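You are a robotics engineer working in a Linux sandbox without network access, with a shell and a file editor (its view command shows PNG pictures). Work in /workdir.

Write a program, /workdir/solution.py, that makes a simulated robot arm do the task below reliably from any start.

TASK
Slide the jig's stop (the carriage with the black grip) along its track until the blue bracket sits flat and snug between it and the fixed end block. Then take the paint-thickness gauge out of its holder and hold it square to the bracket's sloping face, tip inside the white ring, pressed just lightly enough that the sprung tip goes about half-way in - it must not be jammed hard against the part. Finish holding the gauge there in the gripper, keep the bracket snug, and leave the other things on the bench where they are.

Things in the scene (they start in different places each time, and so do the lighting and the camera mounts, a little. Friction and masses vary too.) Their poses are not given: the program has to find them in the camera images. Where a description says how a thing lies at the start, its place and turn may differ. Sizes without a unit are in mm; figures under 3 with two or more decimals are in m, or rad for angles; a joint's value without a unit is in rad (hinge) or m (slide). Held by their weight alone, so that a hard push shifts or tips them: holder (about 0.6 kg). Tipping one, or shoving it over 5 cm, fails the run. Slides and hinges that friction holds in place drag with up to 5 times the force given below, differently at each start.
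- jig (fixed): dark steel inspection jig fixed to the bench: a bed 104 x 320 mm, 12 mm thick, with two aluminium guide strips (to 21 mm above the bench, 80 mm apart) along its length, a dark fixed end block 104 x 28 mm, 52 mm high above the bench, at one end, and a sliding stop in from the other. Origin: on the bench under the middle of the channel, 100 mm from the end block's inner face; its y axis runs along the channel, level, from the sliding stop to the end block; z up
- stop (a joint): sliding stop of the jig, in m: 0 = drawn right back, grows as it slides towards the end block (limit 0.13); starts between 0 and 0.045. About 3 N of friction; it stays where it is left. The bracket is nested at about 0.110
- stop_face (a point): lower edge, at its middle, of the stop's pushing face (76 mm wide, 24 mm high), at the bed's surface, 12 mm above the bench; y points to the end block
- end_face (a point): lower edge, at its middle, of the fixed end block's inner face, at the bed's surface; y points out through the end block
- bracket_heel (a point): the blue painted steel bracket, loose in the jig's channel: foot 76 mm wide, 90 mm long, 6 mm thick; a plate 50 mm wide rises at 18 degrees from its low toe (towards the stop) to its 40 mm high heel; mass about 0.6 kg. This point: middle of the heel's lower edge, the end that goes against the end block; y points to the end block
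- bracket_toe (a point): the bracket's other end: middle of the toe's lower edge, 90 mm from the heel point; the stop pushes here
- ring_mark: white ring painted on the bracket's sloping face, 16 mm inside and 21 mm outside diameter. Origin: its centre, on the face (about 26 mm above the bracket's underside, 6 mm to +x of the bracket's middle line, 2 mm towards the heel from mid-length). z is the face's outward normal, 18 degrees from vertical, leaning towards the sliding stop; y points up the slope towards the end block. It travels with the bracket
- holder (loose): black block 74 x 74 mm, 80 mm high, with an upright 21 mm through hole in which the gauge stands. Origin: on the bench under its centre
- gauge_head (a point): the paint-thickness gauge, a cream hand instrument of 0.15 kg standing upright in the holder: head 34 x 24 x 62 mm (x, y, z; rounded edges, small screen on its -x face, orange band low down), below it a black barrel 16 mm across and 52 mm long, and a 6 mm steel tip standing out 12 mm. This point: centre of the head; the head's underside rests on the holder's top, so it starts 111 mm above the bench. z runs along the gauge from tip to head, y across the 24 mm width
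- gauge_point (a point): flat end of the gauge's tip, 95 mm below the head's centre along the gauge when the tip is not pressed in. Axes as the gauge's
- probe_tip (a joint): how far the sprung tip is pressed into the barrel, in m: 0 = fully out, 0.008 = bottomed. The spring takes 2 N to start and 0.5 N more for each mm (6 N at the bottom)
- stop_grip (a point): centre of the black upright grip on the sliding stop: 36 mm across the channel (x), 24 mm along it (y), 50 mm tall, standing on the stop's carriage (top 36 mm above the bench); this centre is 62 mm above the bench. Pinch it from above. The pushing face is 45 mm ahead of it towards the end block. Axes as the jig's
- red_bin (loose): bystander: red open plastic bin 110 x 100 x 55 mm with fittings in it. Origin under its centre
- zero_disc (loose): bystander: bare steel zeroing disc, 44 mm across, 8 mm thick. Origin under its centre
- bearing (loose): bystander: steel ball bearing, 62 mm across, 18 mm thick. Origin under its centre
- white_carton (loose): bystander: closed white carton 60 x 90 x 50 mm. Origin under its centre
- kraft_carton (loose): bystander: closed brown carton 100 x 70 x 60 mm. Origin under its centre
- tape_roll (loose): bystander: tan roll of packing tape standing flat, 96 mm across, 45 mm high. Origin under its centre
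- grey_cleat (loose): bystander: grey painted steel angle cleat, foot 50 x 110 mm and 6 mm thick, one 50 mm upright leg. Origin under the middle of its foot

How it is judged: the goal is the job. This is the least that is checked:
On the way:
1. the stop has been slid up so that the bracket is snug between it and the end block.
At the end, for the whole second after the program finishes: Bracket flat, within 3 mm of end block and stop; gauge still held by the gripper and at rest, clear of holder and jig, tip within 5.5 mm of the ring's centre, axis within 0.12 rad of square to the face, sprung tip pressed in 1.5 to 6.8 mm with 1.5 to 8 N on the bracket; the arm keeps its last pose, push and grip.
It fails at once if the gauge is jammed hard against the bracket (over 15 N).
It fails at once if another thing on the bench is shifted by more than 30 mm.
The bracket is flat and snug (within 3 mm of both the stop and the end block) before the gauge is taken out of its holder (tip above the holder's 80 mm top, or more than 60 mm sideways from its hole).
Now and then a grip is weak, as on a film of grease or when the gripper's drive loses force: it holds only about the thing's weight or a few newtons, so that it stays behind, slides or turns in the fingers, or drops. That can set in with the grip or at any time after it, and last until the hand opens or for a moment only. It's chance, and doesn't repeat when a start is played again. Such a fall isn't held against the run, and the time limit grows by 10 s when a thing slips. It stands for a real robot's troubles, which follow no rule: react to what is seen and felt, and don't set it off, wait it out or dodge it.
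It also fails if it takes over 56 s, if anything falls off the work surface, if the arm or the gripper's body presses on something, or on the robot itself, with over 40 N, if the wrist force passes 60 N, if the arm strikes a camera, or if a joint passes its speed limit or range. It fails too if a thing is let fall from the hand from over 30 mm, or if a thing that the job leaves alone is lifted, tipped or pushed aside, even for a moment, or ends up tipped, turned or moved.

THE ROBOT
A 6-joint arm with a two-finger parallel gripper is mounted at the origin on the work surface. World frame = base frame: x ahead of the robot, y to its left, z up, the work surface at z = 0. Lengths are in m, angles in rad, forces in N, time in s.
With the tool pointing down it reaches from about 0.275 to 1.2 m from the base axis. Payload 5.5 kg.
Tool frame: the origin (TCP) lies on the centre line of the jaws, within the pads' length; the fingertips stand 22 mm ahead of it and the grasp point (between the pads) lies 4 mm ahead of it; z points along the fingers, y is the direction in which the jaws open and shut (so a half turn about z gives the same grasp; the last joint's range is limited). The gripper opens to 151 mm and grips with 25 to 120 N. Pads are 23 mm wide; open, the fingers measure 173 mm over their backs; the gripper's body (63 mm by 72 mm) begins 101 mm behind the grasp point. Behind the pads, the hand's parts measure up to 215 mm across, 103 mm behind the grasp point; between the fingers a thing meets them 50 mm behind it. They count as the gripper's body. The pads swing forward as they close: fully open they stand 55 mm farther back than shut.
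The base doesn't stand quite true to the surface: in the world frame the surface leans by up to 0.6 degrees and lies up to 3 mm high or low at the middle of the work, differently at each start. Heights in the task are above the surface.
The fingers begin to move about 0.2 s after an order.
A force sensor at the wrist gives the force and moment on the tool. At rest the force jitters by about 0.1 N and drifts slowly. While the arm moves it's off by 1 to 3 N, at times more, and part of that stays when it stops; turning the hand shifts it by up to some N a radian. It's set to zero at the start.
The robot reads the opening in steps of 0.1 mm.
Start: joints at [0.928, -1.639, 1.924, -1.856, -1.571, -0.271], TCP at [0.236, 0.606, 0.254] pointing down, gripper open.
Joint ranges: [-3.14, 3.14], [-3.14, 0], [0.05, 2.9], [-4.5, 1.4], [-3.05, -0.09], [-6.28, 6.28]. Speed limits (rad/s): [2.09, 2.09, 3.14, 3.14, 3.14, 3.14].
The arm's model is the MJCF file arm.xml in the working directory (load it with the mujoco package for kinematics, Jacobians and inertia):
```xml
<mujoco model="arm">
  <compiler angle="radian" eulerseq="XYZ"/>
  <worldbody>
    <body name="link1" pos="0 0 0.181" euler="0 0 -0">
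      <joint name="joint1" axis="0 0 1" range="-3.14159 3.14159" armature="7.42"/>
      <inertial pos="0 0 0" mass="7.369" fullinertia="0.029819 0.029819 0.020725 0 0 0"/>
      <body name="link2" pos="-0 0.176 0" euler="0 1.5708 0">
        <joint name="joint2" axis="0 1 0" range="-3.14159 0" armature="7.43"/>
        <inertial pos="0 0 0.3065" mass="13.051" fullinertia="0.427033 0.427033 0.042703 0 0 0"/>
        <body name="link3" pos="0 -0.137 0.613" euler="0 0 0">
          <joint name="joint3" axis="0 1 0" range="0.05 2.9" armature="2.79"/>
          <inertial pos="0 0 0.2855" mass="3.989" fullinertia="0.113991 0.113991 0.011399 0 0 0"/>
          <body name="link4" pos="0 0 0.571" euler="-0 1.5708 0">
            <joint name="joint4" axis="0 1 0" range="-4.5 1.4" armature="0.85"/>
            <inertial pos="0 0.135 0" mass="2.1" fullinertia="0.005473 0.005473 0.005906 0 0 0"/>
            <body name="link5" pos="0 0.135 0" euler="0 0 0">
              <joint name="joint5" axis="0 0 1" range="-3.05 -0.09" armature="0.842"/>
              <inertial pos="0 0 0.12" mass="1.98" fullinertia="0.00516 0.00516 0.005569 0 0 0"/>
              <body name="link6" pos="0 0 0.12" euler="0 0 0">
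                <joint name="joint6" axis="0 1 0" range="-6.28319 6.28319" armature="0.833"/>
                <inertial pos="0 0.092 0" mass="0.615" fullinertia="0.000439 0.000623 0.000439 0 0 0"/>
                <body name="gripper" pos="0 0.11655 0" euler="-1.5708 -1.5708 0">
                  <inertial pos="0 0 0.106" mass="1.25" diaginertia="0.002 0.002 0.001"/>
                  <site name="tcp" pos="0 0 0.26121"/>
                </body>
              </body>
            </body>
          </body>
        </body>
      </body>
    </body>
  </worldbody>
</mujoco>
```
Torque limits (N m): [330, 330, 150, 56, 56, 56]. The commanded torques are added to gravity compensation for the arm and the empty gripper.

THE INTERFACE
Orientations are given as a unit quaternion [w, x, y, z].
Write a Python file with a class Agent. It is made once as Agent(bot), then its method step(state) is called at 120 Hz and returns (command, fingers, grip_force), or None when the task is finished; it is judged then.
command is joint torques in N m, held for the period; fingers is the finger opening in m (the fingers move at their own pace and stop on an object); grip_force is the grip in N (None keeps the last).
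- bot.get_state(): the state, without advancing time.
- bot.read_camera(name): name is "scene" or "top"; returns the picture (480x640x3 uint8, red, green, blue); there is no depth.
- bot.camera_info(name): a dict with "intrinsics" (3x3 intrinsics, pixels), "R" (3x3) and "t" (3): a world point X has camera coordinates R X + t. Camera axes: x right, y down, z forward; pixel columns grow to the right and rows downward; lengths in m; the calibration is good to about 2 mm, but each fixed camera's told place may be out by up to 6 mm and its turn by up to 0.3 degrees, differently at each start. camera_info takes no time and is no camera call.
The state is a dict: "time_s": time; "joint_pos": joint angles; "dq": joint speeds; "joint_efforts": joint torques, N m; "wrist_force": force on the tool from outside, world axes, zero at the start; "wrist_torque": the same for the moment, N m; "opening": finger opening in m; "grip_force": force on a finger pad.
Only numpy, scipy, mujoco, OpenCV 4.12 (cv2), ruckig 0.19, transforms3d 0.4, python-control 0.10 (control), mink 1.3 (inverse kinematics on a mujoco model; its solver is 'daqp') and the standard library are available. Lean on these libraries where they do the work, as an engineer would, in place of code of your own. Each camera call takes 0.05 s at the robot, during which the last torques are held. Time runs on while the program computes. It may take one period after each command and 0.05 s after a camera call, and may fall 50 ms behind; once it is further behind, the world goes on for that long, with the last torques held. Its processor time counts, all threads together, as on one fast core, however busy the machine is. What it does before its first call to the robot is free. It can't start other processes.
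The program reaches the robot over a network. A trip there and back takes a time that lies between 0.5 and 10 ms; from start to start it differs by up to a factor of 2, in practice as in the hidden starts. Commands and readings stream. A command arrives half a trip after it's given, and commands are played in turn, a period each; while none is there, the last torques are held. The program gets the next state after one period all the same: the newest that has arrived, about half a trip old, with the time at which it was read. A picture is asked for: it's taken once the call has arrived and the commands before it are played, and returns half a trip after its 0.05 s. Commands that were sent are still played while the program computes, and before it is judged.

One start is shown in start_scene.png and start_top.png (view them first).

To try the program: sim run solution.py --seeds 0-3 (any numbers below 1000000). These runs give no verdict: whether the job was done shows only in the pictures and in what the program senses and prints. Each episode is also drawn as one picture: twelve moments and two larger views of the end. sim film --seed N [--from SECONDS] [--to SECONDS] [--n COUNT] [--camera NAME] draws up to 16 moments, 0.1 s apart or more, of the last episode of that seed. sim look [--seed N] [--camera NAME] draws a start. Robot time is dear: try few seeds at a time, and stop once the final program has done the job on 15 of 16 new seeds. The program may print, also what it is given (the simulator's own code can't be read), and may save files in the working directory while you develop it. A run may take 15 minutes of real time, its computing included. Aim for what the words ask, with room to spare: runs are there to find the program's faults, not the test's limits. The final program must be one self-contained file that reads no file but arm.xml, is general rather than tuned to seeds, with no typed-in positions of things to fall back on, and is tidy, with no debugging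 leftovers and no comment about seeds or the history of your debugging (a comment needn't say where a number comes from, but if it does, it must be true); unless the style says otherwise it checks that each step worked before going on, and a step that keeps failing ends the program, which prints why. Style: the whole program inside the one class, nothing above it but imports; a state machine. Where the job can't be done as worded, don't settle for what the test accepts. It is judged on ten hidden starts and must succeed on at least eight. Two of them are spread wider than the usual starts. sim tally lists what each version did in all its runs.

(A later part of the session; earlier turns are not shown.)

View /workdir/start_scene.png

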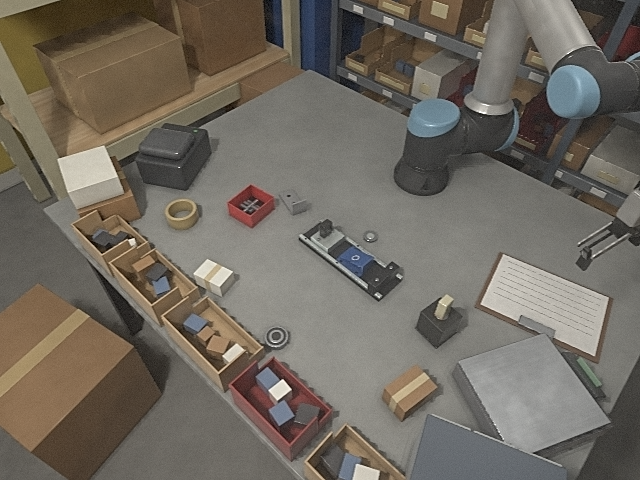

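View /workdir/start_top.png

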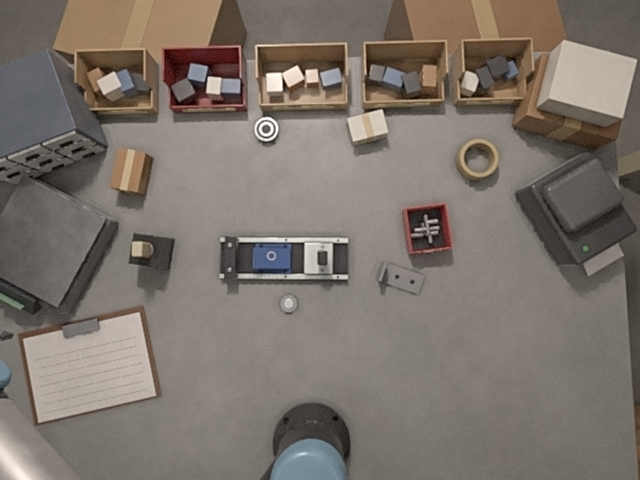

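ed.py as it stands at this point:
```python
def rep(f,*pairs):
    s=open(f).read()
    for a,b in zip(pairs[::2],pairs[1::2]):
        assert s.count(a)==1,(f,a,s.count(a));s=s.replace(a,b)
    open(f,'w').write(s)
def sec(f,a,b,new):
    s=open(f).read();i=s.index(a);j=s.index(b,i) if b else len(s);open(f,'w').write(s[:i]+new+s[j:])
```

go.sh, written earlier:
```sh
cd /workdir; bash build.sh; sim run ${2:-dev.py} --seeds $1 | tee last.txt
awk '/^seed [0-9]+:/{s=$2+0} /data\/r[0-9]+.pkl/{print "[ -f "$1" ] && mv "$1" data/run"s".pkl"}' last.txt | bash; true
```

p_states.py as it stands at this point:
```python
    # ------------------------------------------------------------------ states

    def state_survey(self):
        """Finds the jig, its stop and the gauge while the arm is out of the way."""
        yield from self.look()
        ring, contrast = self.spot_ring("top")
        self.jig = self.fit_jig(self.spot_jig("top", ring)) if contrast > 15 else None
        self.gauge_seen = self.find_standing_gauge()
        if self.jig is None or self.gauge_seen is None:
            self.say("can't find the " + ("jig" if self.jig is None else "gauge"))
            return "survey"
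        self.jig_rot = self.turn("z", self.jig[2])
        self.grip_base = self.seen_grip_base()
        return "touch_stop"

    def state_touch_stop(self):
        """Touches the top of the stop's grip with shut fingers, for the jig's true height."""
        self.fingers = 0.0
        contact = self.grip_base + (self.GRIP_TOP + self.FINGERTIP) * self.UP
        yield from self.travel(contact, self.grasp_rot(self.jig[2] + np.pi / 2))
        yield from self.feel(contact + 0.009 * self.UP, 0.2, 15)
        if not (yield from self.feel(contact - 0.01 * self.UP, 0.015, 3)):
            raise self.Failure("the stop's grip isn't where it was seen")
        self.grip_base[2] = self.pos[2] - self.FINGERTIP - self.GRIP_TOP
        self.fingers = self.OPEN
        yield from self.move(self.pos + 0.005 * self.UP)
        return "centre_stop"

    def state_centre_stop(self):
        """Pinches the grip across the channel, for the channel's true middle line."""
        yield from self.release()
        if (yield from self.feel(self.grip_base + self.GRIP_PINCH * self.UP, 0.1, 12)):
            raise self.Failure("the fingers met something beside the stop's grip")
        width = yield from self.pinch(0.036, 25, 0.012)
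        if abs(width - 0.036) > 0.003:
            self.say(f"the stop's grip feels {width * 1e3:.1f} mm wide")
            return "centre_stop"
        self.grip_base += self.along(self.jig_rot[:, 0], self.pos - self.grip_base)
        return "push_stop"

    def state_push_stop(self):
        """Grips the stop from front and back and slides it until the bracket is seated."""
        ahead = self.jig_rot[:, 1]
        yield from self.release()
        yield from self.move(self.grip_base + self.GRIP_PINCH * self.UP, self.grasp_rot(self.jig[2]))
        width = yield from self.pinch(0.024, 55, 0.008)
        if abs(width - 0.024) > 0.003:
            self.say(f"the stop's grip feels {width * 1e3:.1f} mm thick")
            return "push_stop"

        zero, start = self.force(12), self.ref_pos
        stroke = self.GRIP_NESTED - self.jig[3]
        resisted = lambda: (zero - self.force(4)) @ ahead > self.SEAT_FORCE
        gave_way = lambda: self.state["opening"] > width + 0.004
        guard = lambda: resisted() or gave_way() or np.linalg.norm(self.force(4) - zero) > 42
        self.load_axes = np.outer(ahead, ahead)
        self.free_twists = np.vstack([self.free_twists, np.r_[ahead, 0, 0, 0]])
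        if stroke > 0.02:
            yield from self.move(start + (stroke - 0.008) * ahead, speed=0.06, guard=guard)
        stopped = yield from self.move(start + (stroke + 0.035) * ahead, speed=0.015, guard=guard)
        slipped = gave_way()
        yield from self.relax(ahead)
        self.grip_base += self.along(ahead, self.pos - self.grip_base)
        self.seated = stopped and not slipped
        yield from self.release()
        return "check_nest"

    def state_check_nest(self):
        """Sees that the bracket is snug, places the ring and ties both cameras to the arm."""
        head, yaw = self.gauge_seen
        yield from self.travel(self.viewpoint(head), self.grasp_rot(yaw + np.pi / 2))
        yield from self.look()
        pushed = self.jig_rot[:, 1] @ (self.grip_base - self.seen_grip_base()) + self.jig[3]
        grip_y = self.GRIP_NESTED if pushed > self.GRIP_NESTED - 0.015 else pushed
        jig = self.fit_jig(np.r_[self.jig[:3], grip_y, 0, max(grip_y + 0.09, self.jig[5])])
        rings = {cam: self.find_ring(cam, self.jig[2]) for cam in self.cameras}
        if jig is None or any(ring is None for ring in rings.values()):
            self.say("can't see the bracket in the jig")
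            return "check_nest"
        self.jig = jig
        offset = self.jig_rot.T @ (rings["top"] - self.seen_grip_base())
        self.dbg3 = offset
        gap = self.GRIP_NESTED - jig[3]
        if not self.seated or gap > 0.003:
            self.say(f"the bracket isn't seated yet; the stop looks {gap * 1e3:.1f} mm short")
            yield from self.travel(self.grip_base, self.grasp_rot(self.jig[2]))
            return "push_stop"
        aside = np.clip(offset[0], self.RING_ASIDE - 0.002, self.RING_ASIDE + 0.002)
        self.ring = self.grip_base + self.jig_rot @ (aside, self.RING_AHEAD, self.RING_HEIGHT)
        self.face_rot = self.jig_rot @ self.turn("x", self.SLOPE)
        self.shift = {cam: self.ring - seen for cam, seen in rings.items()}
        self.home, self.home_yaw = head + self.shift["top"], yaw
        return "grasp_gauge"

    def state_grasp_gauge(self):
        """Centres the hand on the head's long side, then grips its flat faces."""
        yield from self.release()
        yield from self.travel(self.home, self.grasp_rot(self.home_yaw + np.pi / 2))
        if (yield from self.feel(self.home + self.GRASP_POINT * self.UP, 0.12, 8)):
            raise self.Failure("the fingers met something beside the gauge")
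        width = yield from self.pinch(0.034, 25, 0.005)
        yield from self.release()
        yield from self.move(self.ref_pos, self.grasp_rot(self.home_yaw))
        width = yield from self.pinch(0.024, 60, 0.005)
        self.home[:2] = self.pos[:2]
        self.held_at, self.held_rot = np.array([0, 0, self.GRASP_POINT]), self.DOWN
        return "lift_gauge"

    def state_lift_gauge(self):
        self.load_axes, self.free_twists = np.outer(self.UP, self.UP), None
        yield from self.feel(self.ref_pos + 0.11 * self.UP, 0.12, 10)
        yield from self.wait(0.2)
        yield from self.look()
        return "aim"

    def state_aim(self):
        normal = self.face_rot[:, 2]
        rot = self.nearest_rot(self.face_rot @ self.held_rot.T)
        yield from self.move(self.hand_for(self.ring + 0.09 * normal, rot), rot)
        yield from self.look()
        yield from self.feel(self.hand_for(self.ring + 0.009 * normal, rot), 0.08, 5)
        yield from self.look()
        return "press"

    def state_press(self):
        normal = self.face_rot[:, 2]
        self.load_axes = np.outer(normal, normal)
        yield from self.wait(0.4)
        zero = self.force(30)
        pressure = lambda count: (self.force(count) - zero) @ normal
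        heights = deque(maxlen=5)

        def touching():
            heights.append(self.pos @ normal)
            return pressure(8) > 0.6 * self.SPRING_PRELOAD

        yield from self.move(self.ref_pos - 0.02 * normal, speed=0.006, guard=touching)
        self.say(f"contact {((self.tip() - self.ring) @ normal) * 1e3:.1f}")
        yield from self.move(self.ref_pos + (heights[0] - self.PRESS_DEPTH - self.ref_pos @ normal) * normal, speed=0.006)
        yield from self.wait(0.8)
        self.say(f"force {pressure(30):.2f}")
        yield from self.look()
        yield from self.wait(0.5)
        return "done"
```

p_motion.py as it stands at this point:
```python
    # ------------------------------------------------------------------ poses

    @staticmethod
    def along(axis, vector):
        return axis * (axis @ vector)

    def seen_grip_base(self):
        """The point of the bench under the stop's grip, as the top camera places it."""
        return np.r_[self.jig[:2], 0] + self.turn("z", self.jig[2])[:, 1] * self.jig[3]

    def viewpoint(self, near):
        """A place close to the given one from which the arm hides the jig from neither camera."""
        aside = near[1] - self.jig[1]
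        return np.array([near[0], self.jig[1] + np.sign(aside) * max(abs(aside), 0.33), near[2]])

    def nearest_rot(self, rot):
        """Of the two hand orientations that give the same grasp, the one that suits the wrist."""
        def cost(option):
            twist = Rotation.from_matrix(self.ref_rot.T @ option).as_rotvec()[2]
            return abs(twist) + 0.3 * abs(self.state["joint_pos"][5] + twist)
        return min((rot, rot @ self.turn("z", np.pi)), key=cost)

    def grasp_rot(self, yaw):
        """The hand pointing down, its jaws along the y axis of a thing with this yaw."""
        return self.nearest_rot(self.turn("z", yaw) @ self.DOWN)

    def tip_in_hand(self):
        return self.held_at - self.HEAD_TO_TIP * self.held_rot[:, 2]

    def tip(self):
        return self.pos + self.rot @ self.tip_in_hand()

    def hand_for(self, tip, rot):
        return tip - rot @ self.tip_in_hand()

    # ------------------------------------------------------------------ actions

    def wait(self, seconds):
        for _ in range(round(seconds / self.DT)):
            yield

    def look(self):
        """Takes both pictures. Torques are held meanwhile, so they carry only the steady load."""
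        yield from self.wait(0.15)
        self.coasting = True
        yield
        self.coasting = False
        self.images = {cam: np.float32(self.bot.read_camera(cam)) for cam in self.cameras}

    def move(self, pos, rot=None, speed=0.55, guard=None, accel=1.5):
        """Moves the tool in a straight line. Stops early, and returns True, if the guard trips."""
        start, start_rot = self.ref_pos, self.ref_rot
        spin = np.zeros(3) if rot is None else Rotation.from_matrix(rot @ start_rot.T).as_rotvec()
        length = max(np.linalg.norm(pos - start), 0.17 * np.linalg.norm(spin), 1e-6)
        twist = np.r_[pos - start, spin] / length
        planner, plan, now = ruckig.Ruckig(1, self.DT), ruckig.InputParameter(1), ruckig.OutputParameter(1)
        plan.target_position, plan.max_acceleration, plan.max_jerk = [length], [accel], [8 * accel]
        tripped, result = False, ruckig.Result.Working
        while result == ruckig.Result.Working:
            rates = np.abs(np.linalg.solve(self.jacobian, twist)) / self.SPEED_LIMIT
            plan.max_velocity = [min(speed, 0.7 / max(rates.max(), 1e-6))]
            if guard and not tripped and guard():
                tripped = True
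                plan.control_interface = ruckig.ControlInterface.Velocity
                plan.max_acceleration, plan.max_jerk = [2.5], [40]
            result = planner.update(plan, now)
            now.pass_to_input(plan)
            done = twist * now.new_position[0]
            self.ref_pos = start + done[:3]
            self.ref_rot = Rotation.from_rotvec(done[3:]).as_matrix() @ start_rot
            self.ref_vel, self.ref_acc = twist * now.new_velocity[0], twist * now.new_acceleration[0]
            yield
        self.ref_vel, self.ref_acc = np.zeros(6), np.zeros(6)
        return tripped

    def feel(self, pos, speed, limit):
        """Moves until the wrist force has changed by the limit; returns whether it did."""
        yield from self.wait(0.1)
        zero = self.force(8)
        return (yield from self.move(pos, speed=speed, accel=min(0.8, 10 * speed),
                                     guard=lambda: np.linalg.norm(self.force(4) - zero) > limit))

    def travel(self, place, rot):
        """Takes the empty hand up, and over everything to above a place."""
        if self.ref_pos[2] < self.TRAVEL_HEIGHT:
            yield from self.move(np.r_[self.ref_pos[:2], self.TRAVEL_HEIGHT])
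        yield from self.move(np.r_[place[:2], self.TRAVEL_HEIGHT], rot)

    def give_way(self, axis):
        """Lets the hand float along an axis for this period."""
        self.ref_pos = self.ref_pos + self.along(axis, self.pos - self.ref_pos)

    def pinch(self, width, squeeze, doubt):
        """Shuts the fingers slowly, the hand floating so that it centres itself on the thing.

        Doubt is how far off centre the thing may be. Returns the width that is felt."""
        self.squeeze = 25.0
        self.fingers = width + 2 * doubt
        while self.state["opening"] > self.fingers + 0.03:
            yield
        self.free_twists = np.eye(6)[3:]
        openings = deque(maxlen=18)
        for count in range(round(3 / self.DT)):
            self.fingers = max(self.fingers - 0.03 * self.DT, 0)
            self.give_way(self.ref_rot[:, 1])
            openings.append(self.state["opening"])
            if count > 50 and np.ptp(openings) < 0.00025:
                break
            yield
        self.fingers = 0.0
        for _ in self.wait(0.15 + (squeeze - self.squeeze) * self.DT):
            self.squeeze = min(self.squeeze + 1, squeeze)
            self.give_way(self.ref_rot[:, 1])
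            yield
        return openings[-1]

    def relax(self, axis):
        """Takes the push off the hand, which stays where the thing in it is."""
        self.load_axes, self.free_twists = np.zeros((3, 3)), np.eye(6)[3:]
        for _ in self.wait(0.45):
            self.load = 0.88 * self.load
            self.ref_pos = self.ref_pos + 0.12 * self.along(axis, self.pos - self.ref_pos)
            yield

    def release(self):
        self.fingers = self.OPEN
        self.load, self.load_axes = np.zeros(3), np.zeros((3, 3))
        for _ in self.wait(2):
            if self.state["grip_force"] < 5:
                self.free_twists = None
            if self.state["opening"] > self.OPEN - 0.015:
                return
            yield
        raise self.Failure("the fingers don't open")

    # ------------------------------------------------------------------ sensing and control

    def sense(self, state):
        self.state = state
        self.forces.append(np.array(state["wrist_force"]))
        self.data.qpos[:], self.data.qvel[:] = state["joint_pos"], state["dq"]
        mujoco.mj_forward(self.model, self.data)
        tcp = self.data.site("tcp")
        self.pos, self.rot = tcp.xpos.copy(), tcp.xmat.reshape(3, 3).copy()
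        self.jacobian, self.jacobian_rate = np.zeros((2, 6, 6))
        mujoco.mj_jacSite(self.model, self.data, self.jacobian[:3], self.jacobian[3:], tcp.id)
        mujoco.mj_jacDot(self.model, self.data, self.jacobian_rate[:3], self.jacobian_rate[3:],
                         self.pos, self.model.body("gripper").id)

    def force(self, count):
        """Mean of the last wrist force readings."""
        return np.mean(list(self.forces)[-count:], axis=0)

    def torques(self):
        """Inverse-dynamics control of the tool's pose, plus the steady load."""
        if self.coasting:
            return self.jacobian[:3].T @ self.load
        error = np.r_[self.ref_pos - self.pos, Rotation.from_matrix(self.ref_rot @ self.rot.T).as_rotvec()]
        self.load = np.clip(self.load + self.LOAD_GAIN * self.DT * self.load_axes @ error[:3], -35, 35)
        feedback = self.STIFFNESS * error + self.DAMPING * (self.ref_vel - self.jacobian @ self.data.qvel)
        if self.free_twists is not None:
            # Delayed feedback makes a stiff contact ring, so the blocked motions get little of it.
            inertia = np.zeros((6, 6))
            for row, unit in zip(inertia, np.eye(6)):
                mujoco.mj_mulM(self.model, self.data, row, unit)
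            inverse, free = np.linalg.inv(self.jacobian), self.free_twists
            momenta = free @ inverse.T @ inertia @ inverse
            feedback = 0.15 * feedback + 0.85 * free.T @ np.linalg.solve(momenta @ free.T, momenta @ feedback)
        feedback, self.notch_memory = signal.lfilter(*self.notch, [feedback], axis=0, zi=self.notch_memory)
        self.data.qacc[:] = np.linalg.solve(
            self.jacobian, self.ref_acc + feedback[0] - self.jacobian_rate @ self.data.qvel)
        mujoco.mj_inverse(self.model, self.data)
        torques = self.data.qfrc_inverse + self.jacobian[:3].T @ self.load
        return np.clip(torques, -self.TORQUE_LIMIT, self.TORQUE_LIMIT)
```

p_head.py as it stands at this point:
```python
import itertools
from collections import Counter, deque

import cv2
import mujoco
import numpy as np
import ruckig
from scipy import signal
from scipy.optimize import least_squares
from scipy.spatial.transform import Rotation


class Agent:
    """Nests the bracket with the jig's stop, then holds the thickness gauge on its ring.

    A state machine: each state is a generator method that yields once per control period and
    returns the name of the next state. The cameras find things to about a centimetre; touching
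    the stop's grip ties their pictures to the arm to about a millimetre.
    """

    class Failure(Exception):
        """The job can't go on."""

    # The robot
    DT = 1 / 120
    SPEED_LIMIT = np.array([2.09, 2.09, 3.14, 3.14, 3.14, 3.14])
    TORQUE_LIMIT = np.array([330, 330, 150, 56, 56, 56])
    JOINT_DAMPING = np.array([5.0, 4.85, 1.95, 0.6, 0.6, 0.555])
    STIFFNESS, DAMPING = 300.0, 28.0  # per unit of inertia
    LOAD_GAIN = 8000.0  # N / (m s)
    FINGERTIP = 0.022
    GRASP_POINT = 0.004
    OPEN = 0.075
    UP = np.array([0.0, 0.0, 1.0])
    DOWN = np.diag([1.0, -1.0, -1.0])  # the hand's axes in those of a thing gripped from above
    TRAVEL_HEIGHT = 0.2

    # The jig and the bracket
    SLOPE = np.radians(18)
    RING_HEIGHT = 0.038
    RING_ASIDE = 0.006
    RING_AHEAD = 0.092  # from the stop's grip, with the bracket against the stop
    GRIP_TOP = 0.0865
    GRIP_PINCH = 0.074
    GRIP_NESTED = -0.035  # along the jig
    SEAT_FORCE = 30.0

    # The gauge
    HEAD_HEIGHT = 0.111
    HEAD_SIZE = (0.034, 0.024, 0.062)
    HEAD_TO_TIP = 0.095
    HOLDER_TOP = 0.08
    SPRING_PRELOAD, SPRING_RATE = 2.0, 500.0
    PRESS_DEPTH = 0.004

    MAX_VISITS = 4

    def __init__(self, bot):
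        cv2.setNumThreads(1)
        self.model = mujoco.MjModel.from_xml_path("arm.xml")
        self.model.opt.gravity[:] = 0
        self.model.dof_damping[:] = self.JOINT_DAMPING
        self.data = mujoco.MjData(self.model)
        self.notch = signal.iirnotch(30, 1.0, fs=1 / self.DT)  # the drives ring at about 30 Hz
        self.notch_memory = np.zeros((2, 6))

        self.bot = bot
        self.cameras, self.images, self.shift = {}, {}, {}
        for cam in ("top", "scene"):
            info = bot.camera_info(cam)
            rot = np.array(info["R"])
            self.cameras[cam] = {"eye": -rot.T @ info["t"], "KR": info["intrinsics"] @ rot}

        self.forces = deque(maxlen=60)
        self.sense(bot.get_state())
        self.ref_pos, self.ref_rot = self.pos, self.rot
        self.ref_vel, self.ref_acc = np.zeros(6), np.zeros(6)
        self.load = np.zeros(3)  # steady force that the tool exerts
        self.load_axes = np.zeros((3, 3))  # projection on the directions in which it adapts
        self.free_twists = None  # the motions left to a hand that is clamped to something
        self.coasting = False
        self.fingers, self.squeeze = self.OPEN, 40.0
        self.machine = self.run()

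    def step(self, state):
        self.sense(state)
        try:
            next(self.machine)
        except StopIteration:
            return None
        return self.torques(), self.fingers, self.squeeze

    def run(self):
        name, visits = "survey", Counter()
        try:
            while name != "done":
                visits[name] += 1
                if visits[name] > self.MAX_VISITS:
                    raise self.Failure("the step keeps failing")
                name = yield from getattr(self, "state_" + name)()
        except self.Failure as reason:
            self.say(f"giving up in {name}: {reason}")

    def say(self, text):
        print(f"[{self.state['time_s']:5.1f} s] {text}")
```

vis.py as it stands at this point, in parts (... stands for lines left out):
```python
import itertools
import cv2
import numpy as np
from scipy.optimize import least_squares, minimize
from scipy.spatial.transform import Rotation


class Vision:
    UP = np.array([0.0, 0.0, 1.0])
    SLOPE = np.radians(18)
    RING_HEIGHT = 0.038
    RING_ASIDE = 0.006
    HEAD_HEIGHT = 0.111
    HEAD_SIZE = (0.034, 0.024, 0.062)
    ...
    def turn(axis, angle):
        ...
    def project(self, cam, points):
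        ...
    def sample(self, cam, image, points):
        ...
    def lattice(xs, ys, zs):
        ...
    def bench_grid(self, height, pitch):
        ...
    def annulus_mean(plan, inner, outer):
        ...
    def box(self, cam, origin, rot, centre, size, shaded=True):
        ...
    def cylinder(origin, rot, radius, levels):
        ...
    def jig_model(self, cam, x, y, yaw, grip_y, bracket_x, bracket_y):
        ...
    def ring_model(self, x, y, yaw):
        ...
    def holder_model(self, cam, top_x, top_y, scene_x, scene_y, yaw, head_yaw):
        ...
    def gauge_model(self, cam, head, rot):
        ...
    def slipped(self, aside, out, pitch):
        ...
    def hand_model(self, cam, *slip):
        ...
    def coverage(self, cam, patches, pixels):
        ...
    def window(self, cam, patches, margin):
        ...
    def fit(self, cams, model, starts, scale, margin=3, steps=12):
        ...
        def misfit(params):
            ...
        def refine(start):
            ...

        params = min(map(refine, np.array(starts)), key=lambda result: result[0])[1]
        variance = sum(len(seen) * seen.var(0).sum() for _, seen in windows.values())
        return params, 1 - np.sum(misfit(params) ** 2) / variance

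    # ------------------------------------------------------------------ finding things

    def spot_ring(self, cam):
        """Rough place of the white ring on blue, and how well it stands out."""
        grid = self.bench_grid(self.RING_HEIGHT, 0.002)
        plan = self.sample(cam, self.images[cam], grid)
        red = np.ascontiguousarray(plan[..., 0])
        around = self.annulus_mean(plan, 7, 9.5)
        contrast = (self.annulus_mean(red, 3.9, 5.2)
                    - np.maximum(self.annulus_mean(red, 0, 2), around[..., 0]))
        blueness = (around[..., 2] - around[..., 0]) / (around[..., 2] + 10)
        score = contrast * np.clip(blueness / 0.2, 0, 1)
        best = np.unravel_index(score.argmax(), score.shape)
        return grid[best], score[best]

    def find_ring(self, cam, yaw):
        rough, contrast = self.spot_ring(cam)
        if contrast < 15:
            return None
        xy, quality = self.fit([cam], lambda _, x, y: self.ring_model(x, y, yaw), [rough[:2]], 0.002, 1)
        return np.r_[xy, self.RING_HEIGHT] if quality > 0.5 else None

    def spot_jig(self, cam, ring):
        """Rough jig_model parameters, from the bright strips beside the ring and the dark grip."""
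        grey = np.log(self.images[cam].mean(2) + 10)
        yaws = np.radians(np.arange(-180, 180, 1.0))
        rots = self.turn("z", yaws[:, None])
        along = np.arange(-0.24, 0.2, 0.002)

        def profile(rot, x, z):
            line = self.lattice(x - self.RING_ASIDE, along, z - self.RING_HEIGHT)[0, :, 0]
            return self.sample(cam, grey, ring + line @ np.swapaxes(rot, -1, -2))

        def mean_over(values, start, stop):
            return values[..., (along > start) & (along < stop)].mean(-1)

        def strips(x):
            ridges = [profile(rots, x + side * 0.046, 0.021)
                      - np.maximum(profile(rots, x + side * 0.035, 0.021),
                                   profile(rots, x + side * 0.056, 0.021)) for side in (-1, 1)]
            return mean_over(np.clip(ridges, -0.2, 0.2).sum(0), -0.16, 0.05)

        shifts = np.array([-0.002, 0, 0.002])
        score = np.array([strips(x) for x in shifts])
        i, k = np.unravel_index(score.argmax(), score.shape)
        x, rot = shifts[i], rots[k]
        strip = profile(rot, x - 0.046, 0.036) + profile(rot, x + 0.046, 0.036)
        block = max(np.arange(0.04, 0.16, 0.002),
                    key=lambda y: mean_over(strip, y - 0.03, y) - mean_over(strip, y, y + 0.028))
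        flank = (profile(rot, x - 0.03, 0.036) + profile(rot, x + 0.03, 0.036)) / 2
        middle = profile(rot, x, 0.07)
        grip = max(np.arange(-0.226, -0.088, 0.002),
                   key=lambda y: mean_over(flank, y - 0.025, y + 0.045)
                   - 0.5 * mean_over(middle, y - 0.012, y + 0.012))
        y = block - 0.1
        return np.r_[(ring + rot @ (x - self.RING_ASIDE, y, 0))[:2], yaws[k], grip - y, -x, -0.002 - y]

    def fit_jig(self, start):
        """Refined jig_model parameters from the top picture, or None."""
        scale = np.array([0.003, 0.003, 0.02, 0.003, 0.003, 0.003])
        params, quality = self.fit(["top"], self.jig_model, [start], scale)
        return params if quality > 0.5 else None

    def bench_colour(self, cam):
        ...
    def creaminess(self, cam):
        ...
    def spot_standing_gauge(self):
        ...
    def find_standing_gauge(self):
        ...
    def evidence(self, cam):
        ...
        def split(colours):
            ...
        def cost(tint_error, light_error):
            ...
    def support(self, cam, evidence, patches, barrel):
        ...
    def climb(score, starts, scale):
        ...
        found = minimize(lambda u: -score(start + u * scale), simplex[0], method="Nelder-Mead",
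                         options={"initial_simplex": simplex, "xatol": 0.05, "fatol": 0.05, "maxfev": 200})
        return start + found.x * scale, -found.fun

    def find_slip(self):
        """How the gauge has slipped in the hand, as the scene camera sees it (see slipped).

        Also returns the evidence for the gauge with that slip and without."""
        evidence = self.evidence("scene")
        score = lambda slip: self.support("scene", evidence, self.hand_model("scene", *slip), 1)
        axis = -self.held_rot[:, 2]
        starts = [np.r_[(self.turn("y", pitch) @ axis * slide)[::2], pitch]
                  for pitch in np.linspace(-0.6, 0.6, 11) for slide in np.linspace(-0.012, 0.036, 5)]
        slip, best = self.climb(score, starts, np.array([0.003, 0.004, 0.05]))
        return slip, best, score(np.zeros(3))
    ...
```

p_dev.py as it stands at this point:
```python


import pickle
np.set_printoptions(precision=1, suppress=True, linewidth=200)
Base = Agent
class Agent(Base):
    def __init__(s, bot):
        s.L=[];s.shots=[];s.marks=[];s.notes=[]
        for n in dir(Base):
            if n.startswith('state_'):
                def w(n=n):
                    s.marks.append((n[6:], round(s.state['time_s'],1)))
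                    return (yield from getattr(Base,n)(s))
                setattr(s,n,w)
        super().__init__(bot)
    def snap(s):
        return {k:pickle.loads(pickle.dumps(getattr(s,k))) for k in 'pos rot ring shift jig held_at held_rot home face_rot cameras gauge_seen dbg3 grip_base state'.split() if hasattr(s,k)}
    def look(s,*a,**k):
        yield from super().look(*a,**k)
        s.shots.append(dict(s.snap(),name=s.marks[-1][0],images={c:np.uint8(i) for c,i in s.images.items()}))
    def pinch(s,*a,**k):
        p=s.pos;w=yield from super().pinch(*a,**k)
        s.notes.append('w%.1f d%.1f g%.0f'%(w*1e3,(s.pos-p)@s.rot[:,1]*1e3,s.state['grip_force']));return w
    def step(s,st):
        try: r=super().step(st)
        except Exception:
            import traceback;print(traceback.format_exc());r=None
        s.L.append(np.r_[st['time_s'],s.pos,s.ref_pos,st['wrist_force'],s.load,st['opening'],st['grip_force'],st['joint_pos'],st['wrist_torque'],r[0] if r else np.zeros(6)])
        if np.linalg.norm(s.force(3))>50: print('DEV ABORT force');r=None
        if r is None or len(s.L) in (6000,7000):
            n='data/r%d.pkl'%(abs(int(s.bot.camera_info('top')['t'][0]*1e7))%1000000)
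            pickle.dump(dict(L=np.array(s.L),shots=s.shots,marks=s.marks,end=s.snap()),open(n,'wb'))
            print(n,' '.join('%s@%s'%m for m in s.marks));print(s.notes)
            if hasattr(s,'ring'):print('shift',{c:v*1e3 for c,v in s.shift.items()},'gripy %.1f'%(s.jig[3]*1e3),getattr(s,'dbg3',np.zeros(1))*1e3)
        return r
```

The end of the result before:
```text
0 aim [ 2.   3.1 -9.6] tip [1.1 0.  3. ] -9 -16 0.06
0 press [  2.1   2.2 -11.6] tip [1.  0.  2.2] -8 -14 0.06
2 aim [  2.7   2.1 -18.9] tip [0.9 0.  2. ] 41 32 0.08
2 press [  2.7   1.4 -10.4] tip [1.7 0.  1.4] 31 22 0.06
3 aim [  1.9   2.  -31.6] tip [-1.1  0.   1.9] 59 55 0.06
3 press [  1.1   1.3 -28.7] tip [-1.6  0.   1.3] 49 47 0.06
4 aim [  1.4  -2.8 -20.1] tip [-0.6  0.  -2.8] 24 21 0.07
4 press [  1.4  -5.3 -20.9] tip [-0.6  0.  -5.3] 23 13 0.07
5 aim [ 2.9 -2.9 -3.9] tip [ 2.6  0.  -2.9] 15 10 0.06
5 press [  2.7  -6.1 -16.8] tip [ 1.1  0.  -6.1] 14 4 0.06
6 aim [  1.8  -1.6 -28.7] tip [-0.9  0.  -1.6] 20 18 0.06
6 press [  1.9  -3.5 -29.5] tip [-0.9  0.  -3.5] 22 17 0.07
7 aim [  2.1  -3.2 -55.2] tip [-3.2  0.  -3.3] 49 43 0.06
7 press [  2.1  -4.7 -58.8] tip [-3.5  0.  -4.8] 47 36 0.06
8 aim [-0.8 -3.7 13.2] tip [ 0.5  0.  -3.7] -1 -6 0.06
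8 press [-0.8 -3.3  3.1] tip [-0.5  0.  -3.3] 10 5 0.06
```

```bash
cd /workdir; python - <<'E'
from ed import *
sec('p_states.py','    def state_check_nest',None,'''    def state_check_nest(self):
        """Sees that the bracket is snug, places the ring and ties both cameras to the arm."""
        head, yaw = self.gauge_seen
        yield from self.travel(self.viewpoint(head), self.grasp_rot(yaw + np.pi / 2))
        yield from self.look()
        pushed = self.jig_rot[:, 1] @ (self.grip_base - self.seen_grip_base()) + self.jig[3]
        grip_y = self.GRIP_NESTED if pushed > self.GRIP_NESTED - 0.015 else pushed
        jig = self.fit_jig(np.r_[self.jig[:3], grip_y, 0, max(grip_y + 0.09, self.jig[5])])
        rings = {cam: self.find_ring(cam) for cam in self.cameras}
        if jig is None or any(ring is None for ring in rings.values()):
            self.say("can't see the bracket in the jig")
            return "check_nest"
        self.jig = jig
        offset = self.jig_rot.T @ (rings["top"] - self.seen_grip_base())
        self.dbg3 = offset
        gap = max(self.GRIP_NESTED - jig[3], offset[1] - self.RING_AHEAD)
        if not self.seated or gap > 0.0025:
            self.say(f"the bracket isn't surely seated; the gap looks like {gap * 1e3:.1f} mm")
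            yield from self.travel(self.grip_base, self.grasp_rot(self.jig[2]))
            return "push_stop"

        aside = np.clip(offset[0], self.RING_ASIDE - 0.002, self.RING_ASIDE + 0.002)
        self.ring = self.grip_base + self.jig_rot @ (aside, self.RING_AHEAD, self.RING_HEIGHT)
        self.face_rot = self.jig_rot @ self.turn("x", self.SLOPE)
        self.normal = self.face_rot[:, 2]
        for cam, seen in rings.items():
            self.shift[cam] = self.ring - seen
            pixels, colours = self.window(cam, self.jig_model(cam, *jig), 8)
            self.backdrops[cam][tuple(np.int32(pixels[::-1]))] = colours
        self.home, self.home_yaw = head + self.shift["top"], yaw
        return "centre_gauge"

    def state_centre_gauge(self):
        """Pinches the head's narrow faces, so that the grip will lie on the gauge's axis."""
        yield from self.release()
        yield from self.travel(self.home, self.grasp_rot(self.home_yaw + np.pi / 2))
        if (yield from self.feel(self.home + self.GRASP_POINT * self.UP, 0.12, 8)):
            self.say("the fingers met something on the way down to the gauge")
            return "find_gauge"
        width = yield from self.pinch(self.HEAD_SIZE[0], 25, 0.006)
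        if abs(width - self.HEAD_SIZE[1]) < 0.003:
            self.say("the gauge stands a quarter turn from how it looked")
            self.home_yaw += np.pi / 2
            return "centre_gauge"
        if abs(width - self.HEAD_SIZE[0]) > 0.004:
            self.say(f"the gauge's head feels {width * 1e3:.1f} mm long")
            return "find_gauge"
        return "grip_gauge"

    def state_grip_gauge(self):
        """Grips the head by its wide faces."""
        yield from self.release()
        yield from self.move(self.ref_pos, self.grasp_rot(self.home_yaw))
        width = yield from self.pinch(self.HEAD_SIZE[1], self.GAUGE_SQUEEZE, 0.006)
        if abs(width - self.HEAD_SIZE[1]) > 0.003:
            self.say(f"the gauge's head feels {width * 1e3:.1f} mm wide")
            return "find_gauge"
        if self.state["grip_force"] < 0.7 * self.GAUGE_SQUEEZE:
            self.say(f"the grip on the gauge is only {self.state['grip_force']:.0f} N")
            return "grip_gauge"
        self.home[:2] = self.pos[:2]
        self.take_hold(np.array([0, 0, self.GRASP_POINT]), self.DOWN, sure=True)
        return "lift_gauge"

    def state_lift_gauge(self):
        """Raises the gauge straight up, clear of everything."""
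        stopped = yield from self.feel(np.r_[self.ref_pos[:2], self.CARRY_HEIGHT], 0.12, 10)
        if self.gauge_lost():
            return "find_gauge"
        if stopped:
            raise self.Failure("the gauge is caught on something")
        return "carry_gauge"

    def state_carry_gauge(self):
        """Brings the gauge onto the ring's axis, well above it."""
        yield from self.carry(self.ring + 0.09 * self.normal, self.face_rot)
        return "find_gauge" if self.gauge_lost() else "aim"

    def state_aim(self):
        """Closes in on the ring, seeing on the way whether the gauge has moved in the fingers."""
        for standoff, inspect in ((0.028, True), (0.012, True), (0.009, False)):
            rot = self.hand_rot_for(self.face_rot)
            goal = self.hand_pos_for(self.ring + standoff * self.normal, rot)
            touched = yield from self.feel(goal, 0.06, 4, rot)
            if self.gauge_lost():
                return "find_gauge"
            if touched:
                self.say("the gauge touched something early")
                self.hold_is_sure = False
                yield from self.move(self.ref_pos + 0.018 * self.normal)
            if inspect or touched:
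                yield from self.inspect_hold()
            if touched:
                return "aim"
        return "press"

    def state_press(self):
        """Creeps on until the tip's spring is felt, then presses the tip half-way in."""
        self.load_axes = np.outer(self.normal, self.normal)
        yield from self.wait(0.4)
        self.force_zero = self.force(30)
        heights = deque(maxlen=5)  # reaches back by the lag of the averaged force

        def touching():
            heights.append(self.pos @ self.normal)
            return self.tip_force(8) > 0.6 * self.SPRING_PRELOAD or self.gauge_lost()

        touched = yield from self.move(self.ref_pos - 0.024 * self.normal, speed=0.006, guard=touching)
        if self.gauge_lost():
            return "find_gauge"
        if not touched:
            self.say("the tip didn't reach the face")
            self.hold_is_sure = False
            return "aim"
        sunk = heights[0] - self.pos @ self.normal
        excess = (self.tip() - self.ring) @ self.normal + sunk
        self.held_at = self.held_at - excess * self.held_rot[:, 2]
        self.dbg4 = excess
        yield from self.push_in(self.ref_pos @ self.normal - heights[0] + self.PRESS_DEPTH)
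        return "verify"

    def state_verify(self):
        """Checks the spring's force and the gauge's pose before finishing."""
        wanted = self.SPRING_PRELOAD + self.SPRING_RATE * self.PRESS_DEPTH
        for _ in range(3):
            slipped = yield from self.inspect_hold(only_gross=True)
            yield from self.wait(0.45)
            force = self.tip_force(30)
            if self.gauge_lost():
                return "find_gauge"
            if slipped or force < 0.5 * self.SPRING_PRELOAD:
                yield from self.move(self.ref_pos + 0.02 * self.normal, speed=0.05, accel=0.5)
                return "aim"
            if abs(force - wanted) < 0.5:
                self.say(f"holding the gauge on the ring with {force:.1f} N")
                return "done"
            self.say(f"the tip presses with {force:.1f} N; correcting")
            yield from self.push_in(np.clip((wanted - force) / self.SPRING_RATE, -0.003, 0.003))
            if self.tip_force(30) < min(force + 0.3, wanted - 0.5):
                break
        self.say("the grip doesn't hold the push")
        return "return_gauge"

    def state_return_gauge(self):
        """Stands the gauge in its holder again, for a fresh grip."""
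        self.load_axes = np.eye(3)
        yield from self.move(self.ref_pos + 0.095 * self.normal, accel=0.6, guard=self.gauge_lost)
        seat = self.home - self.HEAD_TO_TIP * self.UP
        yield from self.carry(seat + 0.105 * self.UP, self.turn("z", self.home_yaw))
        rot = self.ref_rot
        across = np.cross(rot[:, 1], self.UP)
        for aside in (0, 0.003, -0.003, 0.006, -0.006):
            bottom = self.hand_pos_for(seat + aside * across, rot)
            yield from self.move(bottom + 0.078 * self.UP, guard=self.gauge_lost)
            blocked = yield from self.feel(bottom + 0.04 * self.UP, 0.03, 3)
            if not blocked and not (yield from self.feel(bottom + 0.012 * self.UP, 0.05, 4)):
                yield from self.feel(bottom, 0.02, 3)
            if self.gauge_lost():
                return "find_gauge"
            if not blocked:
                return "centre_gauge"
            yield from self.move(bottom + 0.078 * self.UP)
        raise self.Failure("the gauge doesn't go into its holder")

    def state_find_gauge(self):
        """Gets out of the cameras' way and looks for the gauge, in its holder or fallen."""
        if self.gauge_lost():
            self.say("the gauge slipped out of the fingers")
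        yield from self.release()
        yield from self.travel(self.park_pos, self.nearest_rot(self.park_rot), self.park_pos[2])
        yield from self.look()
        standing = self.find_standing_gauge()
        if standing is not None and np.linalg.norm(standing[0] - self.home) < 0.04:
            self.home, self.home_yaw = standing[0] + self.shift["top"], standing[1]
            return "centre_gauge"
        self.fallen = self.find_fallen_gauge()
        if self.fallen is None:
            self.say("can't find the gauge")
            return "find_gauge"
        return "pick_up_gauge"

    def state_pick_up_gauge(self):
        """Grips the fallen gauge's head, the hand leaning to its top as far as the arm allows."""
        head, lying = self.fallen
        across = lying[:, 0]
        back = np.cross(across, self.UP)
        for lean in np.radians([40, 30, 20]):
            approach = -np.sin(lean) * back - np.cos(lean) * self.UP
            if np.linalg.norm((head - self.WRIST_TO_PADS * approach)[:2]) > 0.3:
                break
        else:
            raise self.Failure("the gauge lies too close to the robot's base")
        upright = self.grasp_rot(np.arctan2(back[1], back[0]))
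        rot = np.column_stack([np.cross(upright[:, 1], approach), upright[:, 1], approach])
        goal = head - 0.014 * approach
        self.fingers = 0.058
        yield from self.travel(goal, upright)
        yield from self.move(goal + 0.11 * self.UP, rot)
        if (yield from self.feel(goal + 0.012 * self.UP, 0.08, 5)):
            yield from self.move(self.ref_pos + 0.03 * self.UP)
            raise self.Failure("something is in the way of the fallen gauge")
        touched = yield from self.feel(goal - 0.004 * self.UP, 0.015, 3)
        # The pads swing forward as they close, so they need room under them.
        yield from self.move(self.pos + (0.005 if touched else 0.004) * self.UP)
        width = yield from self.pinch(self.HEAD_SIZE[0], self.GAUGE_SQUEEZE, 0.008)
        if abs(width - self.HEAD_SIZE[1]) < 0.003:
            lying = lying @ self.turn("z", np.pi / 2)
        elif abs(width - self.HEAD_SIZE[0]) > 0.003:
            self.say(f"the fallen gauge feels {width * 1e3:.1f} mm wide")
            return "find_gauge"
        self.take_hold(rot.T @ (head - self.pos) * (1, 0, 1), rot.T @ lying, sure=False)
        return "lift_gauge"

''')
rep('p_states.py','''        self.jig_rot = self.turn''','''        self.backdrops = dict(self.images)
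        self.jig_rot = self.turn''','if contrast > 15 else','if contrast > self.RING_CONTRAST else',
'''        yield from self.feel(contact + 0.009 * self.UP, 0.2, 15)
        if not (yield from self.feel(contact - 0.01 * self.UP, 0.015, 3)):''','''        early = yield from self.feel(contact + 0.009 * self.UP, 0.2, 15)
        if early or not (yield from self.feel(contact - 0.01 * self.UP, 0.012, 3)):''')

sec('p_motion.py','    def nearest_rot','    def grasp_rot','''    def wrist_cost(self, rot):
        """Favours hand orientations that are near, and that don't wind up the last joint."""
        twist = Rotation.from_matrix(self.ref_rot.T @ rot).as_rotvec()[2]
        return abs(twist) + 0.3 * abs(self.state["joint_pos"][5] + twist)

    def nearest_rot(self, rot):
        """Of the two hand orientations that give the same grasp, the one that suits the wrist."""
        return min((rot, rot @ self.turn("z", np.pi)), key=self.wrist_cost)

''')
sec('p_motion.py','    def hand_for','    # ------------------------------------------------------------------ actions','''    def hand_pos_for(self, tip, rot):
        return tip - rot @ self.tip_in_hand()

    def held_askew(self):
        return self.held_rot[2, 2] > -np.cos(0.45)

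    def hand_rot_for(self, gauge_rot):
        """The hand's orientation that gives the gauge this one, or this one turned half round.

        If the gauge is held askew, the hand leans away from the robot's base."""
        options = [gauge_rot @ self.turn("z", spin) @ self.held_rot.T for spin in (0, np.pi)]
        return min(options, key=(lambda rot: rot[0, 2]) if self.held_askew() else self.wrist_cost)

''')
sec('p_motion.py','    def look','    def move','''    def look(self, cams=("top", "scene")):
        """Takes pictures. Torques are held meanwhile, so they carry only the steady load."""
        yield from self.wait(0.15)
        self.coasting = True
        yield
        self.coasting = False
        for cam in cams:
            self.images[cam] = np.float32(self.bot.read_camera(cam))

''')
sec('p_motion.py','    def feel','    def give_way','''    def feel(self, pos, speed, limit, rot=None):
        """Moves gently; stops, and returns True, if the force changes by the limit or the gauge is lost."""
        yield from self.wait(0.1)
        zero = self.force(8)
        guard = lambda: np.linalg.norm(self.force(4) - zero) > limit or self.gauge_lost()
        return (yield from self.move(pos, rot, speed, guard, accel=min(0.8, 10 * speed)))

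    def travel(self, place, rot, height=TRAVEL_HEIGHT):
        """Takes the empty hand up, and over everything to above a place."""
        if self.ref_pos[2] < self.TRAVEL_HEIGHT:
            yield from self.move(np.r_[self.ref_pos[:2], self.TRAVEL_HEIGHT])
        yield from self.straighten()
        yield from self.move(np.r_[place[:2], height], rot)

    def straighten(self):
        """Points a hand that leans far straight down."""
        if self.ref_rot[2, 2] > -0.94:
            yield from self.move(self.ref_pos, self.upright(self.ref_rot))

    def upright(self, rot):
        return Rotation.align_vectors(-self.UP, rot[:, 2])[0].as_matrix() @ rot

    def carry(self, tip, gauge_rot):
        """Takes the gauge through free space to a pose."""
        rot = self.hand_rot_for(gauge_rot)
        goal = self.hand_pos_for(tip, rot)
        if self.held_askew():
            yield from self.move(np.r_[self.ref_pos[:2], self.CARRY_HEIGHT])
            yield from self.straighten()
            yield from self.move(np.r_[goal[:2], self.CARRY_HEIGHT], self.upright(rot), guard=self.gauge_lost)
        yield from self.move(goal, rot, guard=self.gauge_lost, accel=1.0)

    def take_hold(self, at, rot, sure):
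        """Notes the pose of the gauge's head in the hand, and whether it is known by touch."""
        self.held_at, self.held_rot, self.hold_is_sure = at, rot, sure
        self.held_width = self.state["opening"]
        self.load_axes, self.free_twists = np.outer(self.UP, self.UP), None
        self.give_way(self.UP)

    def gauge_lost(self):
        return self.held_width is not None and self.state["opening"] < min(self.held_width, 0.024) - 0.004

    def inspect_hold(self, only_gross=False):
        """Looks at the gauge in the fingers and returns whether it has plainly slipped.

        Touch is finer than sight, so a pose known by touch is kept unless it has."""
        yield from self.look(["scene"])
        slip, gain = self.find_slip()
        at, rot = self.slipped(*slip)
        moved = self.held_rot.T @ (at - self.HEAD_TO_TIP * rot[:, 2] - self.tip_in_hand())
        aside = np.linalg.norm(moved[:2])
        gross = gain > 12 and (aside > 0.004 or abs(moved[2]) > 0.009 or abs(slip[2]) > 0.085)
        self.dbg5 = moved, slip[2], gain
        if gross:
            self.say(f"the tip is {np.linalg.norm(moved) * 1e3:.0f} mm from where it was thought to be")
            self.hold_is_sure = False
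        if gross or not (self.hold_is_sure or only_gross):
            self.held_at, self.held_rot = at, rot
        return gross

    def push_in(self, depth):
        """Moves the gauge towards the face, but not past the end of its spring's travel."""
        yield from self.move(self.ref_pos - depth * self.normal, speed=0.006,
                             guard=lambda: depth > 0 and self.tip_force(8) > 5.5)
        yield from self.wait(0.5)

''')
sec('p_motion.py','        self.squeeze = 25.0','    def relax','''        self.fingers, self.squeeze = width + 2 * doubt, squeeze
        self.free_twists = np.eye(6)[3:]
        yield from self.wait(0.1)
        openings = deque(maxlen=24)
        for count in range(round(3 / self.DT)):
            self.fingers = max(self.fingers - 0.03 * self.DT, 0)
            self.give_way(self.ref_rot[:, 1])
            openings.append(self.state["opening"])
            if count > 50 and np.ptp(openings) < 0.00025:
                break
            yield
        self.fingers = 0.0
        for _ in self.wait(0.25):
            self.give_way(self.ref_rot[:, 1])
            yield
        return self.state["opening"] + self.PAD_GIVE * self.state["grip_force"]

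''')
rep('p_motion.py','''        self.fingers = self.OPEN
''','''        self.fingers, self.holding = self.OPEN, False
''','''        self.held_width = self.state["opening"]
''','''        self.holding = True
''','self.held_width is not None and self.state["opening"] < min(self.held_width, 0.024) - 0.004','self.holding and self.state["opening"] < self.HEAD_SIZE[1] - 0.006',
'    def torques','''    def tip_force(self, count):
        return (self.force(count) - self.force_zero) @ self.normal

    def torques''')
rep('p_head.py','import least_squares','import least_squares, minimize',
'    OPEN = 0.075\n','    WRIST_TO_PADS = 0.39\n    PAD_GIVE = 2.8e-5  # opening lost per newton of grip\n    OPEN = 0.075\n',
'    TRAVEL_HEIGHT = 0.2\n','    TRAVEL_HEIGHT = 0.2\n    CARRY_HEIGHT = 0.225\n',
'    HOLDER_TOP = 0.08\n','    GAUGE_SQUEEZE = 60.0\n',
'    MAX_VISITS = 4\n','''    # Colours; a tint is the log of red, green and blue less their mean, relative to the bench's
    CREAM_TINT = np.float32([0.07, 0.03, -0.1])
    BLACK_TINT = np.float32([-0.03, -0.01, 0.04])
    RING_CONTRAST = 15

    MAX_VISITS = 5
''',
'        self.ref_pos, self.ref_rot = self.pos, self.rot\n','        self.park_pos, self.park_rot = self.ref_pos, self.ref_rot = self.pos, self.rot\n',
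'        self.coasting = False\n','        self.coasting = self.holding = False\n')

sec('vis.py','    def find_ring','    def spot_jig','''    def find_ring(self, cam):
        """The centre of the ring in the jig, as this camera places it, or None."""
        rough, contrast = self.spot_ring(cam, self.jig[:2])
        if contrast < self.RING_CONTRAST:
            return None
        model = lambda _, x, y: self.ring_model(x, y, self.jig[2])
        xy, quality = self.fit([cam], model, [rough[:2]], 0.002, margin=1)
        return np.r_[xy, self.RING_HEIGHT] if quality > 0.35 else None

''')
rep('vis.py','def spot_ring(self, cam):','def spot_ring(self, cam, near=None):',
'''/ 0.2, 0, 1)
''','''/ 0.2, 0 if near is None else 0.5, 1)
        if near is not None:
            score *= np.linalg.norm(grid[..., :2] - near, axis=-1) < 0.08
''','return params if quality > 0.5','return params if quality > 0.35','if quality > 0.5 else None','if quality > 0.35 else None',
'Also returns the evidence for the gauge with that slip and without.','Also returns how much more evidence there is for the gauge with that slip than without.',
'return slip, best, score(np.zeros(3))','''return slip, best - score(np.zeros(3))

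    def find_fallen_gauge(self):
        """Centre of the head and axes (x level) of the gauge lying on the bench, or None."""
        evidence = {cam: self.evidence(cam) for cam in self.cameras}
        grid = np.stack([self.bench_grid(height, 0.004) for height in (0.012, 0.03, 0.05)])
        cream = sum(self.sample(cam, cv2.blur(evidence[cam][..., 1], (11, 11)), grid - self.shift[cam])
                    for cam in self.cameras)
        rough = grid[np.unravel_index(cream.argmax(), cream.shape)]

        def pose(params):
            return params[:3], self.turn("z", params[3]) @ self.turn("x", np.pi / 2 + params[4])

        def score(params):
            head, rot = pose(params)
            return sum(self.support(cam, evidence[cam], self.gauge_model(cam, head - self.shift[cam], rot), 0)
                       for cam in self.cameras)

        starts = [np.r_[rough, yaw, 0] for yaw in np.arange(24) * np.pi / 12]
        scale = np.array([0.005, 0.005, 0.005, 0.12, 0.12])
        params, _ = self.climb(score, starts, scale)
        params, best = self.climb(score, [params], scale)
        self.dbg6 = params, best
        return pose(params) if best > 80 and abs(params[4]) < 0.7 else None''')
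rep('p_dev.py',"    def step(s,st):","""    def inspect_hold(s,*a,**k):
        r=yield from super().inspect_hold(*a,**k);m,p,g=s.dbg5
        s.notes.append('I(%.1f %.1f %.1f) p%.2f g%.0f'%(*(m*1e3),p,g));return r
    def step(s,st):""","gauge_seen dbg3","gauge_seen normal dbg6 dbg3",
"np.zeros(1))*1e3)","np.zeros(1))*1e3,'contact %.1f'%(getattr(s,'dbg4',np.nan)*1e3),[np.r_[s.dbg6[0]*1e3,s.dbg6[1]]] if hasattr(s,'dbg6') else '')")
E
bash go.sh 9-14 | grep -v drawn
```

```text
seed 9: ran (33.17 s, 0.53 s of it while the program computed)
  peaks (forces smoothed over 0.04 s; joint_speed as a share of its limit): {'wrist_N': 29.8, 'joint_speed': 0.7}
  printed:
    [ 31.9 s] holding the gauge on the ring with 4.1 N
    data/r215871.pkl survey@0.0 touch_stop@0.2 centre_stop@5.0 push_stop@7.7 check_nest@14.4 centre_gauge@16.6 grip_gauge@19.4 lift_gauge@22.1 carry_gauge@23.4 aim@25.0 press@27.7 verify@31.2
    ['w36.0 d-4.4 g26', 'w23.9 d3.4 g55', 'w34.2 d1.2 g25', 'w23.9 d0.7 g60', 'I(0.6 0.0 2.6) p0.00 g2', 'I(-0.1 0.0 3.5) p-0.00 g4', 'I(-1.4 0.0 3.6) p-0.02 g4']
    shift {'top': array([-3.8, -3.4, -1.9]), 'scene': array([ 3.1, -4.6, -1.9])} gripy -32.6 [ 6.8 91.9 38. ] contact -1.8 
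seed 10: ran (32.43 s, 0.7 s of it while the program computed)
  peaks (forces smoothed over 0.04 s; joint_speed as a share of its limit): {'wrist_N': 29.06, 'joint_speed': 0.7}
  printed:
    [ 31.1 s] holding the gauge on the ring with 4.0 N
    data/r177027.pkl survey@0.0 touch_stop@0.2 centre_stop@4.9 push_stop@7.6 check_nest@13.9 centre_gauge@15.9 grip_gauge@19.2 lift_gauge@21.9 carry_gauge@23.2 aim@24.5 press@27.3 verify@30.5
    ['w36.1 d5.2 g29', 'w23.9 d2.0 g56', 'w34.1 d0.6 g26', 'w23.9 d0.3 g60', 'I(0.5 0.0 1.0) p-0.02 g7', 'I(0.3 0.0 2.2) p-0.02 g6', 'I(0.5 0.0 4.6) p-0.02 g11']
    shift {'top': array([ 4.8, -2.8,  0.1]), 'scene': array([ 1.3, -5.4,  0.1])} gripy -34.0 [ 7.  92.1 38. ] contact -0.1 
seed 11: ran (31.87 s, 0.6 s of it while the program computed)
  peaks (forces smoothed over 0.04 s; joint_speed as a share of its limit): {'wrist_N': 29.28, 'joint_speed': 0.71}
  printed:
    [ 30.6 s] holding the gauge on the ring with 4.2 N
    data/r68353.pkl survey@0.0 touch_stop@0.2 centre_stop@5.1 push_stop@7.8 check_nest@13.6 centre_gauge@15.8 grip_gauge@18.6 lift_gauge@21.3 carry_gauge@22.6 aim@24.1 press@26.9 verify@29.9
    ['w36.1 d7.5 g29', 'w23.9 d-0.7 g56', 'w34.1 d0.4 g26', 'w23.9 d2.2 g60', 'I(-0.1 0.0 -1.7) p-0.02 g3', 'I(-0.9 0.0 -0.2) p-0.03 g1', 'I(-2.8 0.0 2.7) p-0.05 g4']
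    shift {'top': array([ 7.6, -0.5, -2.5]), 'scene': array([ 1.1,  4.2, -2.5])} gripy -35.6 [ 4.9 91.5 38. ] contact 0.7 
seed 12: ran (31.87 s, 0.42 s of it while the program computed)
  peaks (forces smoothed over 0.04 s; joint_speed as a share of its limit): {'wrist_N': 29.82, 'joint_speed': 0.7}
  printed:
    [ 30.6 s] holding the gauge on the ring with 3.9 N
    data/r186952.pkl survey@0.0 touch_stop@0.2 centre_stop@4.4 push_stop@7.1 check_nest@12.9 centre_gauge@15.2 grip_gauge@17.9 lift_gauge@20.7 carry_gauge@22.0 aim@23.6 press@26.4 verify@29.9
    ['w36.1 d1.1 g29', 'w23.9 d4.8 g55', 'w34.2 d-0.7 g25', 'w23.9 d0.2 g60', 'I(-1.5 0.0 0.7) p-0.01 g0', 'I(-0.7 0.0 -0.1) p-0.00 g0', 'I(-0.3 0.0 3.6) p0.00 g5']
    shift {'top': array([ 0.2, -4.9,  1. ]), 'scene': array([-3.6,  0.5,  1. ])} gripy -34.9 [ 5.6 91.9 38. ] contact -2.0 
seed 13: ran (33.72 s, 0.71 s of it while the program computed)
  peaks (forces smoothed over 0.04 s; joint_speed as a share of its limit): {'wrist_N': 30.75, 'joint_speed': 0.71}
  printed:
    [ 21.5 s] the grip on the gauge is only 13 N
    [ 32.4 s] holding the gauge on the ring with 4.0 N
    data/r39848.pkl survey@0.0 touch_stop@0.2 centre_stop@4.9 push_stop@7.6 check_nest@13.6 centre_gauge@15.7 grip_gauge@18.5 grip_gauge@21.5 lift_gauge@23.2 carry_gauge@24.5 aim@26.0 press@28.7 verify@31.7
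    ['w36.0 d-4.4 g26', 'w23.9 d6.0 g56', 'w34.2 d0.5 g25', 'w24.0 d-0.5 g13', 'w23.9 d-0.0 g60', 'I(-0.3 0.0 -1.2) p-0.01 g0', 'I(-0.6 0.0 -1.4) p-0.01 g1', 'I(-0.2 0.0 2.3) p-0.01 g2']
    shift {'top': array([-5.3, -5.9, -0.6]), 'scene': array([ 5.4,  1. , -0.6])} gripy -32.6 [ 5.2 92.4 38. ] contact 0.9 
seed 14: ran (32.02 s, 0.86 s of it while the program computed)
  peaks (forces smoothed over 0.04 s; joint_speed as a share of its limit): {'wrist_N': 31.66, 'joint_speed': 0.7}
  printed:
    [ 30.7 s] holding the gauge on the ring with 4.3 N
    data/r87780.pkl survey@0.0 touch_stop@0.2 centre_stop@5.3 push_stop@8.0 check_nest@14.1 centre_gauge@16.0 grip_gauge@18.8 lift_gauge@21.6 carry_gauge@22.9 aim@24.1 press@26.8 verify@30.1
    ['w36.0 d-2.6 g27', 'w23.8 d5.2 g55', 'w34.1 d0.1 g26', 'w23.9 d0.9 g60', 'I(-1.9 0.0 1.9) p-0.02 g1', 'I(-2.1 0.0 0.5) p-0.03 g1', 'I(-3.6 0.0 2.4) p-0.04 g3']
    shift {'top': array([-1.7, -5.1,  0.6]), 'scene': array([-2.3, -8.1,  0.6])} gripy -34.8 [ 6.3 90.9 38. ] contact -0.4 
6 run
```

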